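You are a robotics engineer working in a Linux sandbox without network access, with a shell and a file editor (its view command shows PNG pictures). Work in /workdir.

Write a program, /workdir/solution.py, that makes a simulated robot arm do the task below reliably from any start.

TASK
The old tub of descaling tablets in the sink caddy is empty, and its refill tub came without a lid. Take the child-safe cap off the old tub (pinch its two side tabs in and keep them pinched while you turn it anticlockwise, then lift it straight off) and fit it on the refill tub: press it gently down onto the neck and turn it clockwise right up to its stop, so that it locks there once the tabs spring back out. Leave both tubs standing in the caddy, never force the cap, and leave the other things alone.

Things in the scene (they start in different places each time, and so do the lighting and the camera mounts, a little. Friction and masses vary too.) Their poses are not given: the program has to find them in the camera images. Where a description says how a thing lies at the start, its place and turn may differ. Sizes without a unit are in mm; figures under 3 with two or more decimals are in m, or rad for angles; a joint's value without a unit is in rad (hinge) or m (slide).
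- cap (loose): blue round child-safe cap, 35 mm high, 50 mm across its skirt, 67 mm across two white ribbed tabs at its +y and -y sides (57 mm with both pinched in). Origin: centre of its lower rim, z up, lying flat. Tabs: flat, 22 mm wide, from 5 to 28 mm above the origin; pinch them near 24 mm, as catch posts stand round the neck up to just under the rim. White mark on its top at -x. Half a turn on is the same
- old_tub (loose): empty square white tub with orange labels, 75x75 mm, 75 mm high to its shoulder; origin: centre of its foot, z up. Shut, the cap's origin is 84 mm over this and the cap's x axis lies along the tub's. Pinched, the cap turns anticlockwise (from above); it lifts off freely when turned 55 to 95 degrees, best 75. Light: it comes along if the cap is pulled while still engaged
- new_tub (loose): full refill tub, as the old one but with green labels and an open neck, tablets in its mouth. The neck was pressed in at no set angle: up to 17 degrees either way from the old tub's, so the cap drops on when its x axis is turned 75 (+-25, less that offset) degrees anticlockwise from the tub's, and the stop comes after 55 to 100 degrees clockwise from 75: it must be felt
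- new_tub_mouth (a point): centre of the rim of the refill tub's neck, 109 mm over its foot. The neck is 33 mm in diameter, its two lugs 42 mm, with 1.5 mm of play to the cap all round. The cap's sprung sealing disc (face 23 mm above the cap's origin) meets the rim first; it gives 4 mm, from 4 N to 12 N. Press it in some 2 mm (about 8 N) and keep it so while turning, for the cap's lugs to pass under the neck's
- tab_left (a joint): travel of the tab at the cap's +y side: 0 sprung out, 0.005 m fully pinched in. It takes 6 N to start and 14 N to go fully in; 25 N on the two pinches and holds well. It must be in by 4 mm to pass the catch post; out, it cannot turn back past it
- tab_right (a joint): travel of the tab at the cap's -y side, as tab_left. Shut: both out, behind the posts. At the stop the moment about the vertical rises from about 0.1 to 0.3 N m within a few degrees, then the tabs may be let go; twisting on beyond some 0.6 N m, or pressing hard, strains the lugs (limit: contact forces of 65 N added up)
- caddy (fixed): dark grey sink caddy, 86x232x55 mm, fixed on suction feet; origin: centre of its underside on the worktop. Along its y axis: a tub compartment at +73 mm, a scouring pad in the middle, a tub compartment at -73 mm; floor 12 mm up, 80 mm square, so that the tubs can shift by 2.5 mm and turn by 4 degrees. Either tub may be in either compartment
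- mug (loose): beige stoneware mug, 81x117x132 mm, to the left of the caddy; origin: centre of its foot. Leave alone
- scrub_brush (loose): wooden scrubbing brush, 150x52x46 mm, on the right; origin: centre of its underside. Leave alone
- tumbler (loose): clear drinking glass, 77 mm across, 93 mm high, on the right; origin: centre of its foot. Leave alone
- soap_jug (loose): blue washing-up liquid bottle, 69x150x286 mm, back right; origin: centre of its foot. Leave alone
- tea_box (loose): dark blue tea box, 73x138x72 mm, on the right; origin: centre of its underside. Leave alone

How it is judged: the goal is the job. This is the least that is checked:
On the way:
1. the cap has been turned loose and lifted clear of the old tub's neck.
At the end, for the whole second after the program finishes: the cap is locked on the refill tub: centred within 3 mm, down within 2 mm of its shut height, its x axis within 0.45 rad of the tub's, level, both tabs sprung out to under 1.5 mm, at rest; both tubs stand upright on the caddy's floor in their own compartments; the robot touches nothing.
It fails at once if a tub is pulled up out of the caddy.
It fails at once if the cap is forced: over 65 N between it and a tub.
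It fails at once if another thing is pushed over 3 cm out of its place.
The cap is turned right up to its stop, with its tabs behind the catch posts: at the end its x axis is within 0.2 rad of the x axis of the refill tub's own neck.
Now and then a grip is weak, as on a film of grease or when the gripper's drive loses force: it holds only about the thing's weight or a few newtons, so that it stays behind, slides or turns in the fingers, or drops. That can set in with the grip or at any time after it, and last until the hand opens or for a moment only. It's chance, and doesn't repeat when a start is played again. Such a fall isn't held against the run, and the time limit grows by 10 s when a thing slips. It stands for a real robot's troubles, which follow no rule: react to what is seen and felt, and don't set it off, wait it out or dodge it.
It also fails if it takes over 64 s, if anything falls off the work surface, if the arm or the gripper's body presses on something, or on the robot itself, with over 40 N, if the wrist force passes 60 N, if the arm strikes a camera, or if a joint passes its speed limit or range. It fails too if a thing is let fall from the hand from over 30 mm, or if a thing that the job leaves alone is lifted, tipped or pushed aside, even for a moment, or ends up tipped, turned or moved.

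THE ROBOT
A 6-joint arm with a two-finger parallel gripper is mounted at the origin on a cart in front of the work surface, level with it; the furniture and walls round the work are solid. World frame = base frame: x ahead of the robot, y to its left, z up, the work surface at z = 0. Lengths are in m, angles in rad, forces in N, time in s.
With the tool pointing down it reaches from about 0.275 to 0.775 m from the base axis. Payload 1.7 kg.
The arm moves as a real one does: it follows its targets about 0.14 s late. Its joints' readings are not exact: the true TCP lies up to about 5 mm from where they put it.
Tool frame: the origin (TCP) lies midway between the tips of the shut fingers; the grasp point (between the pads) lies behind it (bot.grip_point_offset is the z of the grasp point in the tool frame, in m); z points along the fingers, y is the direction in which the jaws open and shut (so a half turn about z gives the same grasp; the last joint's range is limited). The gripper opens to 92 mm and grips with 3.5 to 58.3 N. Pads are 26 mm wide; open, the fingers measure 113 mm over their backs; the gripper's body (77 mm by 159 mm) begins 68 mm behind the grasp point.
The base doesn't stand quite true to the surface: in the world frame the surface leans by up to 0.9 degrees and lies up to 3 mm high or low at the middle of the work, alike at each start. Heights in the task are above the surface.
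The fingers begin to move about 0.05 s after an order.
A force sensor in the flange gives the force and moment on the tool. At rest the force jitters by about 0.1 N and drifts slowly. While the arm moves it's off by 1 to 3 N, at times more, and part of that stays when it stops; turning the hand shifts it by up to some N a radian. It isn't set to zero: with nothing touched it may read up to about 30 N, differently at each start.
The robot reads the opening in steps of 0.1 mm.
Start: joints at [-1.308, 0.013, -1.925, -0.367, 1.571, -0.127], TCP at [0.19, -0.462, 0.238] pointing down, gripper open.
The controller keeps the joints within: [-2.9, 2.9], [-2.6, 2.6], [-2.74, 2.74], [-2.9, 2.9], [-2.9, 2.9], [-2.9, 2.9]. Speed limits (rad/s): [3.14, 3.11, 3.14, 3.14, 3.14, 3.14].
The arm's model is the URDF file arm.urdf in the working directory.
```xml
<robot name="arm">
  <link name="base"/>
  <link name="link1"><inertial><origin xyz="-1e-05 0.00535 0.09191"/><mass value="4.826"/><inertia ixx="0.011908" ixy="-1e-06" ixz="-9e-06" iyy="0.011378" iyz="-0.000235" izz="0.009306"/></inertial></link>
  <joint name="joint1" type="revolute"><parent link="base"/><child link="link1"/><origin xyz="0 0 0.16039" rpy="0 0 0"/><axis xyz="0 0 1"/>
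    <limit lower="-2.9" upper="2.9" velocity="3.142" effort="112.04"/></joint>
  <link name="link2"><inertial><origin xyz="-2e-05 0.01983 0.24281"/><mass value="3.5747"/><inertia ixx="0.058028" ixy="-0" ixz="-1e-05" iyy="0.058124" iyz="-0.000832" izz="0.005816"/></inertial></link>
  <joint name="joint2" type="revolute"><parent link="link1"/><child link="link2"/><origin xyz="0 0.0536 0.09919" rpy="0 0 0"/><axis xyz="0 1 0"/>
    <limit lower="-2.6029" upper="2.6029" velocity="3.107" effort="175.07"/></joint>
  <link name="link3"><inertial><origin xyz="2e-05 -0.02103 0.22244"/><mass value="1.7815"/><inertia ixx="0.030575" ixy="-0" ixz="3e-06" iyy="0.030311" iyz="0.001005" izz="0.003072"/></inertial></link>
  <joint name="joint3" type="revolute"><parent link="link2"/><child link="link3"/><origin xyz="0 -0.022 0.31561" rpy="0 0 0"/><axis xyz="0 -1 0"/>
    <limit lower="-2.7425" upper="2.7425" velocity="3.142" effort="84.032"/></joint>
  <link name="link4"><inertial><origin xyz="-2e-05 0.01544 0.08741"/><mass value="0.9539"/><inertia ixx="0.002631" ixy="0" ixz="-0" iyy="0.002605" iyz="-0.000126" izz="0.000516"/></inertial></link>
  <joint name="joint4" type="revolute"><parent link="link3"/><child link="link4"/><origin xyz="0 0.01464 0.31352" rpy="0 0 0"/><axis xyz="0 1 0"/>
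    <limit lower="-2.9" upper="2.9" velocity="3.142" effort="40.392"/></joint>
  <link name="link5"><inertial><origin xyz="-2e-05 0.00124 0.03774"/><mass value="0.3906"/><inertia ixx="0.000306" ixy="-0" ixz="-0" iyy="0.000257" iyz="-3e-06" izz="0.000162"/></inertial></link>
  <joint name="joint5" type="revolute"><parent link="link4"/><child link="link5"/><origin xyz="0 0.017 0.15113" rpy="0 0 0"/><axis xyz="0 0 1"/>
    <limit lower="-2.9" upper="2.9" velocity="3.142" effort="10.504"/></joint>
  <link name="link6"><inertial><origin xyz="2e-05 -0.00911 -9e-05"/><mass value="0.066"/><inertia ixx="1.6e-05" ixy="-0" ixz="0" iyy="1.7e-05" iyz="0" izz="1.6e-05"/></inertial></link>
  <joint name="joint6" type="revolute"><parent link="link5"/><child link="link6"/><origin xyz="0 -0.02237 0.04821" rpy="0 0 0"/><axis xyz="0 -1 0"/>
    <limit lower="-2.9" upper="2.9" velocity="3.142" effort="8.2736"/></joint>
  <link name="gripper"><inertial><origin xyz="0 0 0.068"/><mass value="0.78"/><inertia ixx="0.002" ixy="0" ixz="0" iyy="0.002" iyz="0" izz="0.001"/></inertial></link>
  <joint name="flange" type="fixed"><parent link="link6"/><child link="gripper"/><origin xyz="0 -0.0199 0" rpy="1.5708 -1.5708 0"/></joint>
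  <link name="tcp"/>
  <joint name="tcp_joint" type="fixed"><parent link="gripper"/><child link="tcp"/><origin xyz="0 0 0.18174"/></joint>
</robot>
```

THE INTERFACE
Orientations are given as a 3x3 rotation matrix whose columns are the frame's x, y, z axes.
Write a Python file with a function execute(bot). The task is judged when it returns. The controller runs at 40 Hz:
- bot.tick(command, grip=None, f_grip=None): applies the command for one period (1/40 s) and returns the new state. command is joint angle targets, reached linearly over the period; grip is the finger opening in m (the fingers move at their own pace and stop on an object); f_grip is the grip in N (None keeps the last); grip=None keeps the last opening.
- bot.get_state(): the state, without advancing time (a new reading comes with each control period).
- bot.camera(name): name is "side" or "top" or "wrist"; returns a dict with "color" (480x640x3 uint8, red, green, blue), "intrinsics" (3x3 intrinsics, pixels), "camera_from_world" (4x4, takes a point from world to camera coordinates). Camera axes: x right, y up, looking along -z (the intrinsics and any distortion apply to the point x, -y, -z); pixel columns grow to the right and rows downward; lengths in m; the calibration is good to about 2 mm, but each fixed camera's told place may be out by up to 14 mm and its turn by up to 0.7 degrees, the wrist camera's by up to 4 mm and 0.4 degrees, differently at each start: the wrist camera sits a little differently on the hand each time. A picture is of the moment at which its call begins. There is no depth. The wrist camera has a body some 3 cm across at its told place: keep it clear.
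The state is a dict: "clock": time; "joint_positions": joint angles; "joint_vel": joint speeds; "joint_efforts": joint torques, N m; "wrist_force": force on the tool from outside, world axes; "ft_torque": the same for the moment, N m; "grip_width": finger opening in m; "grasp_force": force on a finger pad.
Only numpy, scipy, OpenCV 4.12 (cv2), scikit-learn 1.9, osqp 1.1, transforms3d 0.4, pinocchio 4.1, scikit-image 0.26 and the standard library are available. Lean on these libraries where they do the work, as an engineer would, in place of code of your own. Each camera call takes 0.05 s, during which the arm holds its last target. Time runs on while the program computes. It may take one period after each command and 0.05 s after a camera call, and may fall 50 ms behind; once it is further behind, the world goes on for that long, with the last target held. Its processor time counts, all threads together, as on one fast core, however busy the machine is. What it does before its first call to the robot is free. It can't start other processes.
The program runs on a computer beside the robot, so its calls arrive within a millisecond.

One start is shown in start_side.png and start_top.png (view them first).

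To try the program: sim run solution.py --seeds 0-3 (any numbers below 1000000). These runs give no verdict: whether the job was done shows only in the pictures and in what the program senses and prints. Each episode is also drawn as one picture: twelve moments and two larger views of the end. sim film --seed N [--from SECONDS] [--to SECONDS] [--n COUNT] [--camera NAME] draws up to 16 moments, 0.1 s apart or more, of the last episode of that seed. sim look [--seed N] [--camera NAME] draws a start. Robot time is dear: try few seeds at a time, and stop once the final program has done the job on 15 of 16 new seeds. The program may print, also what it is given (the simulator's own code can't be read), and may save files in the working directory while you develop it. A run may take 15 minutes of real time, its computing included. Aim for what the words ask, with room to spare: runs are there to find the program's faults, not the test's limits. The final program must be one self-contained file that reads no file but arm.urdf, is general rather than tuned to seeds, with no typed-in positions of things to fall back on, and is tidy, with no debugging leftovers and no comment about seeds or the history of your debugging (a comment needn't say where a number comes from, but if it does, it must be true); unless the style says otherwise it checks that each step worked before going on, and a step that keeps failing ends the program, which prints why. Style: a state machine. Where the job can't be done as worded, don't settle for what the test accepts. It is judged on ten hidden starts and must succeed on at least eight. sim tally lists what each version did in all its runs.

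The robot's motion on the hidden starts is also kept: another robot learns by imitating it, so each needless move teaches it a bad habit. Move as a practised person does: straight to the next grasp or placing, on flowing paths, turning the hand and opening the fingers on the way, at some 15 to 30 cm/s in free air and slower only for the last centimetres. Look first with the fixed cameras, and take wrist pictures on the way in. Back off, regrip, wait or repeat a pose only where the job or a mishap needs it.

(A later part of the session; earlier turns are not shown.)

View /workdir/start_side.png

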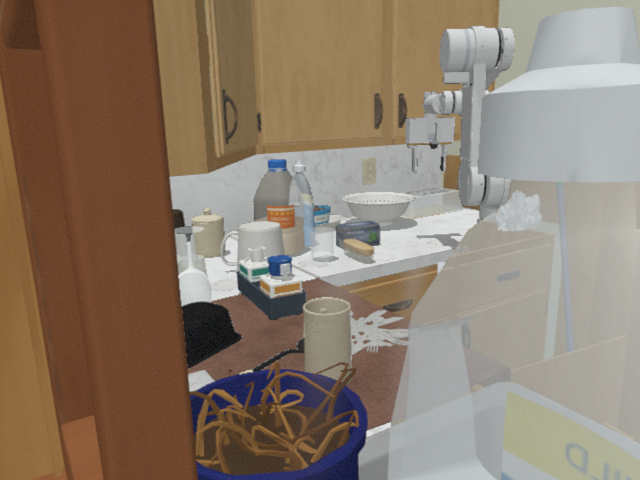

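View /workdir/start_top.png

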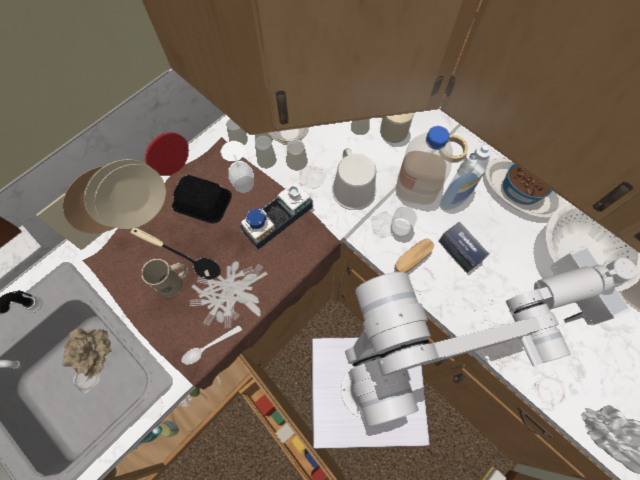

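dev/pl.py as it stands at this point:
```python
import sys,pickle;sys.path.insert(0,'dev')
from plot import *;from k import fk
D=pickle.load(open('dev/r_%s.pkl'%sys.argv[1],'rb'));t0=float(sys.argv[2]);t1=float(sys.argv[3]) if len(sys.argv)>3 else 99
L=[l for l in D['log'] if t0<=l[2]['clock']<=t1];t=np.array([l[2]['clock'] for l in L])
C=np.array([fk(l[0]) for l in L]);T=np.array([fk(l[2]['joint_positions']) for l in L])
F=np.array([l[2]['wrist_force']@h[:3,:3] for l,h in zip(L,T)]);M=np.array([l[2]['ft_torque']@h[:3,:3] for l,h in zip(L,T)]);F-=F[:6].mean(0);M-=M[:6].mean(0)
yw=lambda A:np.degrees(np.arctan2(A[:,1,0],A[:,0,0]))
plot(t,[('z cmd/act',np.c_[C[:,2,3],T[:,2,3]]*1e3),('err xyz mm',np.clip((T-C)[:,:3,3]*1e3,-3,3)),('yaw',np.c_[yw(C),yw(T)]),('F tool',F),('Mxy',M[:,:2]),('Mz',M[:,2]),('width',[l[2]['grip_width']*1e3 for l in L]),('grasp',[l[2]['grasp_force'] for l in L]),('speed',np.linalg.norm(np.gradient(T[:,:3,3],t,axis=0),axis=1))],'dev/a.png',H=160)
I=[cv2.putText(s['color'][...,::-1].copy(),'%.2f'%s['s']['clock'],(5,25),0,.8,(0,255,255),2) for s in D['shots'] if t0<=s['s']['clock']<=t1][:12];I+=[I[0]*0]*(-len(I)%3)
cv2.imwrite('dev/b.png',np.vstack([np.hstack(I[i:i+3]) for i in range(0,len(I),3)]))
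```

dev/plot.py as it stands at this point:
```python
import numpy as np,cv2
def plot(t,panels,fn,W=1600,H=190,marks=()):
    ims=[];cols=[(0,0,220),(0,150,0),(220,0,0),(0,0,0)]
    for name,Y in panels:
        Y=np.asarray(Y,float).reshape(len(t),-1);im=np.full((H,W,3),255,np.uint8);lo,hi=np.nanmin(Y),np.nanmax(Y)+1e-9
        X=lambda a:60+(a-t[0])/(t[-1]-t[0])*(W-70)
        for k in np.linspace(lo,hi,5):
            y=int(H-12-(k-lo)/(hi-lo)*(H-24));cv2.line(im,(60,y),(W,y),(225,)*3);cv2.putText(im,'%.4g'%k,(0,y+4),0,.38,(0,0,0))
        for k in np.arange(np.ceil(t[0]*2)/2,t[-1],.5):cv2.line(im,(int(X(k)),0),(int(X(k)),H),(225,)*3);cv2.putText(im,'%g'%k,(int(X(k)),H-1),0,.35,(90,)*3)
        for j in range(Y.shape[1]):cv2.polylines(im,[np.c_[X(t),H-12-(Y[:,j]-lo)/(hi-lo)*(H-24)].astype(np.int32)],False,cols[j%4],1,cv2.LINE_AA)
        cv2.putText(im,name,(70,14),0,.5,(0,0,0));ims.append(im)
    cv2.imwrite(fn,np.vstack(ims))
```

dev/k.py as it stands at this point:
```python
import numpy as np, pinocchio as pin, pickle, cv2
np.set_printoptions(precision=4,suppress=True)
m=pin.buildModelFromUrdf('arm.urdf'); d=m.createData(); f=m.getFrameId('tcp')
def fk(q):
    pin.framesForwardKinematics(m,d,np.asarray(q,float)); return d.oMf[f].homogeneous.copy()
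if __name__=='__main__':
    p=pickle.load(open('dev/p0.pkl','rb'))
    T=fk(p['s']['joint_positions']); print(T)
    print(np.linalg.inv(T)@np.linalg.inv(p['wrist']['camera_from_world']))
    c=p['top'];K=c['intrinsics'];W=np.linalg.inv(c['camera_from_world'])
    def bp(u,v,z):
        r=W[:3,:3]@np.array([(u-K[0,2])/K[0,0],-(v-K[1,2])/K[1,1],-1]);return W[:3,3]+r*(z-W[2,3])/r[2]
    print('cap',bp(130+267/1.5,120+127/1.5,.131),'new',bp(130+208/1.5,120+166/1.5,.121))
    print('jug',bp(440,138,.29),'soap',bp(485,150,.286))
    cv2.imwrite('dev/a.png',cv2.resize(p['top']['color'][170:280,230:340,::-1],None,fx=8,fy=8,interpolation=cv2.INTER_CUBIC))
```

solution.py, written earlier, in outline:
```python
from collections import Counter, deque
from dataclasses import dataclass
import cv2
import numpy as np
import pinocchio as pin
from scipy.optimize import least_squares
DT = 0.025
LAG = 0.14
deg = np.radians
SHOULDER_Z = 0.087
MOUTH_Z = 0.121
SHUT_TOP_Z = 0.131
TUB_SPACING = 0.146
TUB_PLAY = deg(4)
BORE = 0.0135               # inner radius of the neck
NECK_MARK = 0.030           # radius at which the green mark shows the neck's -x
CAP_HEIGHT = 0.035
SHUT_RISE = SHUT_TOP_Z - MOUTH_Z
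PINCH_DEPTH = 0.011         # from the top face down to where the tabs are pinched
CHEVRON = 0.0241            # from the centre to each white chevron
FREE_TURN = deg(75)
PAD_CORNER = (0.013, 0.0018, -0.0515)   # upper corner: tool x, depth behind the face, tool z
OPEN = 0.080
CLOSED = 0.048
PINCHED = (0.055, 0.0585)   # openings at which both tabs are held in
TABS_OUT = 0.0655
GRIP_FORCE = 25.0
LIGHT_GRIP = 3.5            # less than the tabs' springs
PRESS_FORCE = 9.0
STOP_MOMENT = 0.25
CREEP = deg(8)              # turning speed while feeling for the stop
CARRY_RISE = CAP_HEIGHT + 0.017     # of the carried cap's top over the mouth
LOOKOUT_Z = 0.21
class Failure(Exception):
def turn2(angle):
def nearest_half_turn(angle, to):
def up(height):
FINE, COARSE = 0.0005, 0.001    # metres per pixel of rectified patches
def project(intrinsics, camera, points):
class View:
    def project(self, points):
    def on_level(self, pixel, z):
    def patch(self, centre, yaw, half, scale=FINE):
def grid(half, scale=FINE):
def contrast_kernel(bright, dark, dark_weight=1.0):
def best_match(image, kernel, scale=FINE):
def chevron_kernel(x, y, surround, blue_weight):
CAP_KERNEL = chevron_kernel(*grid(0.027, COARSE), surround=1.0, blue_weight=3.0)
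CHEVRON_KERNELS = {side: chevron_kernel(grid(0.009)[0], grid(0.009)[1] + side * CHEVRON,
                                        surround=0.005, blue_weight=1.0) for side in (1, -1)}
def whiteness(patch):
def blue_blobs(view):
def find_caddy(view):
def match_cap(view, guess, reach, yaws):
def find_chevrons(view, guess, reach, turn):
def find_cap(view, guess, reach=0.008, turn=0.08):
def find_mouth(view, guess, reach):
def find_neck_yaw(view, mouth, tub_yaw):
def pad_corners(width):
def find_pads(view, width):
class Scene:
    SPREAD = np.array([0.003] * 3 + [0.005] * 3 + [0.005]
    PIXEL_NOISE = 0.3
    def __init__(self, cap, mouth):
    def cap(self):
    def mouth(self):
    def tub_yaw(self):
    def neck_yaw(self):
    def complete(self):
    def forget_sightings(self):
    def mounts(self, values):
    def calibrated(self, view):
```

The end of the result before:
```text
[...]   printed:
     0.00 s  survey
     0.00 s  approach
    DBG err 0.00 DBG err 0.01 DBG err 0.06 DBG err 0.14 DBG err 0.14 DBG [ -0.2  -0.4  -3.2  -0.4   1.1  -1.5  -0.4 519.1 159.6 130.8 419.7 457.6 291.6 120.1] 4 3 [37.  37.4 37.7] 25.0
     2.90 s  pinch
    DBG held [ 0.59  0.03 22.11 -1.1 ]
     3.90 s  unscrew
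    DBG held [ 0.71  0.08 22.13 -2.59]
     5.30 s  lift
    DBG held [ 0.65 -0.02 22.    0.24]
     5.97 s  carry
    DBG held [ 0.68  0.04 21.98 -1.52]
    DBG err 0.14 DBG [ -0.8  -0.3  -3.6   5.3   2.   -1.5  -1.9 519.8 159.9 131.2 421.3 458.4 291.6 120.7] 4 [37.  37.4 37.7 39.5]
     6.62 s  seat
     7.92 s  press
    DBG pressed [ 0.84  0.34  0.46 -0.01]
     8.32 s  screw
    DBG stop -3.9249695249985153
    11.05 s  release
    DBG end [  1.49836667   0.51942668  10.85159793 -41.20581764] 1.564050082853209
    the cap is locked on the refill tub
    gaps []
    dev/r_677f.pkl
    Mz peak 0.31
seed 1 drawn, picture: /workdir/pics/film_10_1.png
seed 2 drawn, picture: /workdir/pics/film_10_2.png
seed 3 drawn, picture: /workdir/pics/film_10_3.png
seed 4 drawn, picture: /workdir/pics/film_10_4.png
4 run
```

```bash
cd /workdir; python dev/pl.py 02f4 0 5; cp dev/b.png dev/c.png;  python dev/pl.py 573f 1.5
```

View /workdir/dev/c.png

View /workdir/dev/a.png

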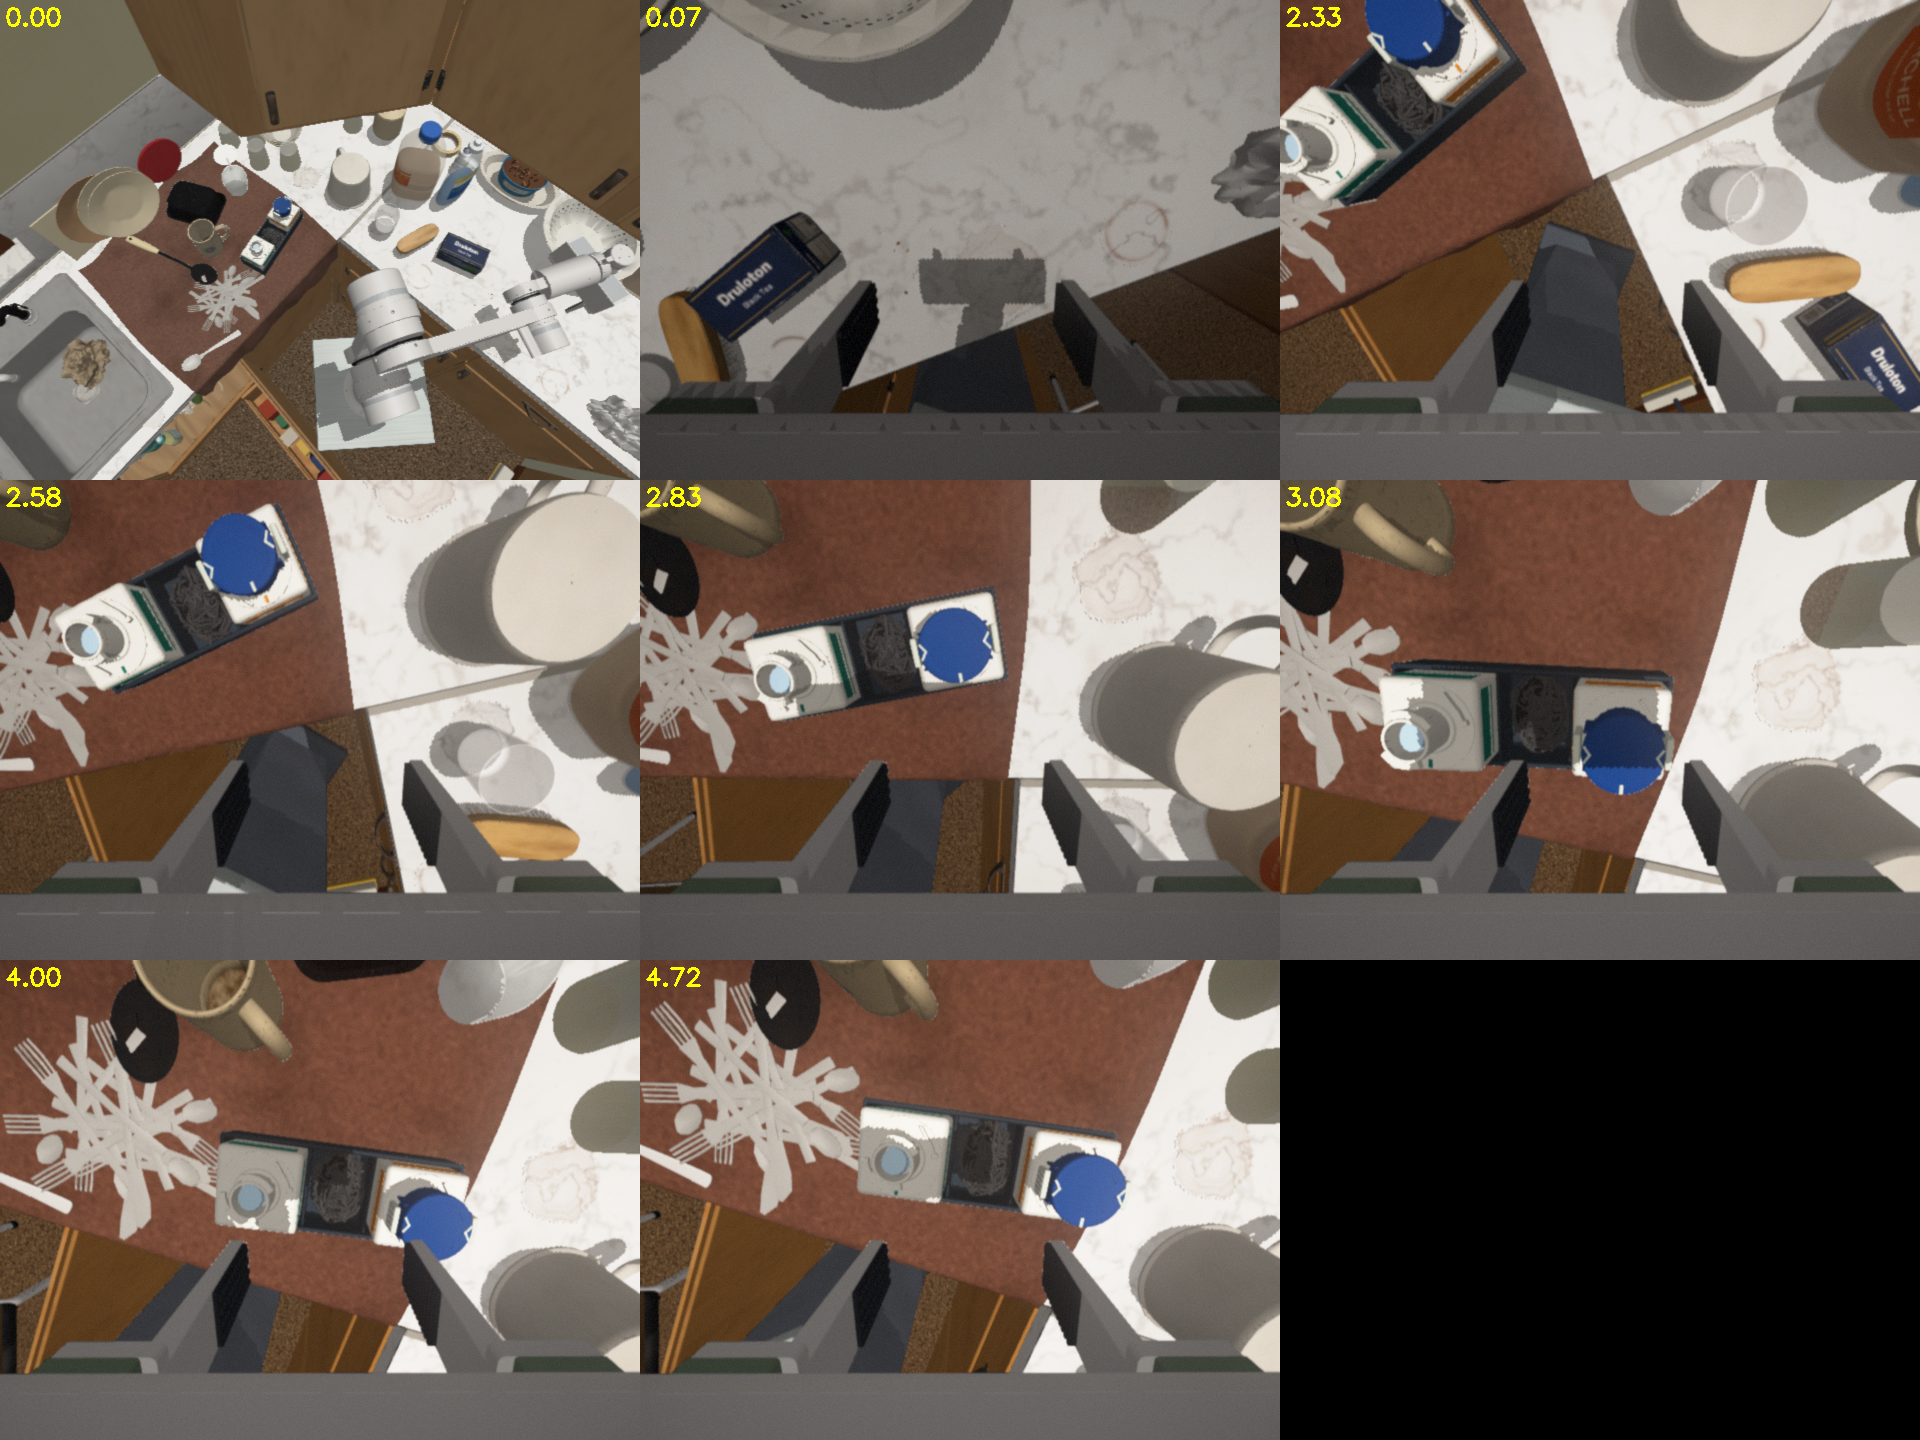

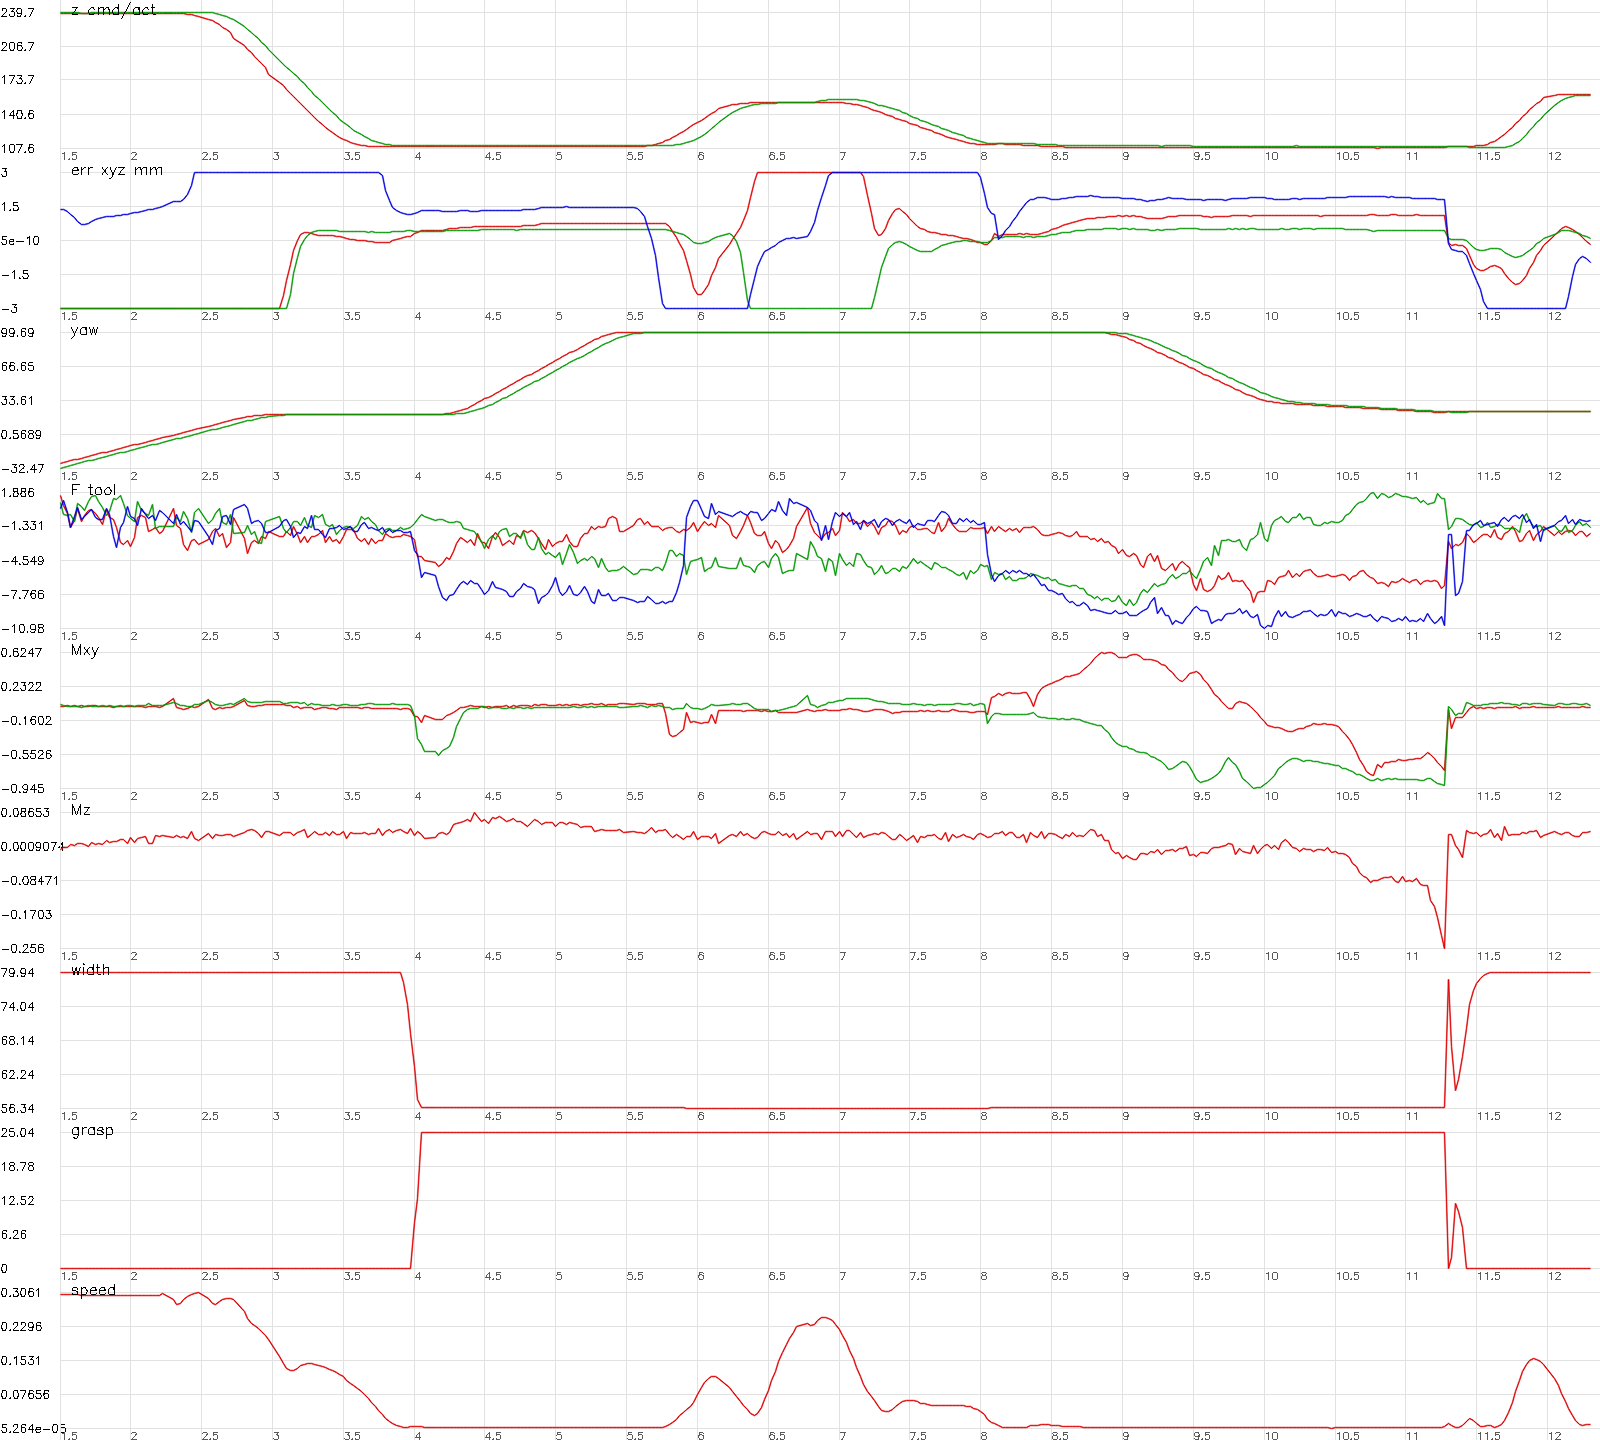

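```bash
cd /workdir; cat > dev/t8.py <<'E'
import sys,pickle;sys.path.insert(0,'dev');sys.path.insert(0,'.')
from plot import *
from k import *
L=pickle.load(open('dev/r_573f.pkl','rb'))['log'];t=np.array([l[2]['clock'] for l in L]);Q=np.array([l[2]['joint_positions'] for l in L]);C=np.array([l[0] for l in L])
k=(t>5.3)&(t<8.8)
from scipy.signal import lfilter
tt=np.arange(t[0],t[-1],.005);a=np.exp(-.005/.07)
# hold during pictures
tc=[];cc=[]
for i in range(len(t)):
    if i and t[i]-t[i-1]>.03:tc.append(t[i]-.025);cc.append(C[i-1])
    tc.append(t[i]);cc.append(C[i])
cc=np.array(cc)
D=np.array([np.interp(t,tt,lfilter([1-a],[1,-a],lfilter([1-a],[1,-a],np.interp(tt,tc,cc[:,j])-cc[0,j]))+cc[0,j]) for j in range(6)]).T
plot(t[k],[('j%d err vs lag model mrad, vel*30'%(j+1),np.c_[np.clip((D-Q)[k,j]*1e3,-12,12),np.clip(np.gradient(D[:,j],t)[k]*30,-5,5)]) for j in (0,1,2,3,4)]+[('cart',np.array([fk(q)[:3,3]-fk(c)[:3,3] for q,c in zip(Q[k],D[k])])*1e3)],'dev/a.png')
import solution as S
for s in pickle.load(open('dev/r_02f4.pkl','rb'))['shots'][2:9]:
    v=S.View(s['color'],s['intrinsics'],np.linalg.inv(s['camera_from_world']));sc,c=S.match_cap(v,np.array([.533,.238,.131,1.]),.028,np.arange(.8,1.2,.08))
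    print(sc,c,np.median(S.whiteness(v.patch(c,0,.015))),np.median(v.patch(c,0,.015),axis=(0,1)))
E
python dev/t8.py
```

View /workdir/dev/a.png

```text
-0.3251514732837677 [0.5247 0.2298 0.131  1.12  ] 0.23809524 [ 29.  62. 126.]
-0.1401616632938385 [0.5279 0.2284 0.131  0.96  ] 0.32142857 [ 44.  77. 140.]
-0.22272127866744995 [0.5281 0.2279 0.131  0.96  ] 0.35211268 [ 50.  81. 143.]
-0.2069142460823059 [0.5282 0.2273 0.131  0.96  ] 0.34177214 [31. 46. 81.]
-0.5434809923171997 [0.5286 0.2264 0.131  0.96  ] 0.4064516 [ 65.  96. 161.]
-0.40737318992614746 [0.5285 0.2264 0.131  0.96  ] 0.4207317 [ 68.  99. 163.]
-0.43147701025009155 [0.5282 0.2268 0.131  0.96  ] 0.42168674 [ 69.  98. 164.]
```

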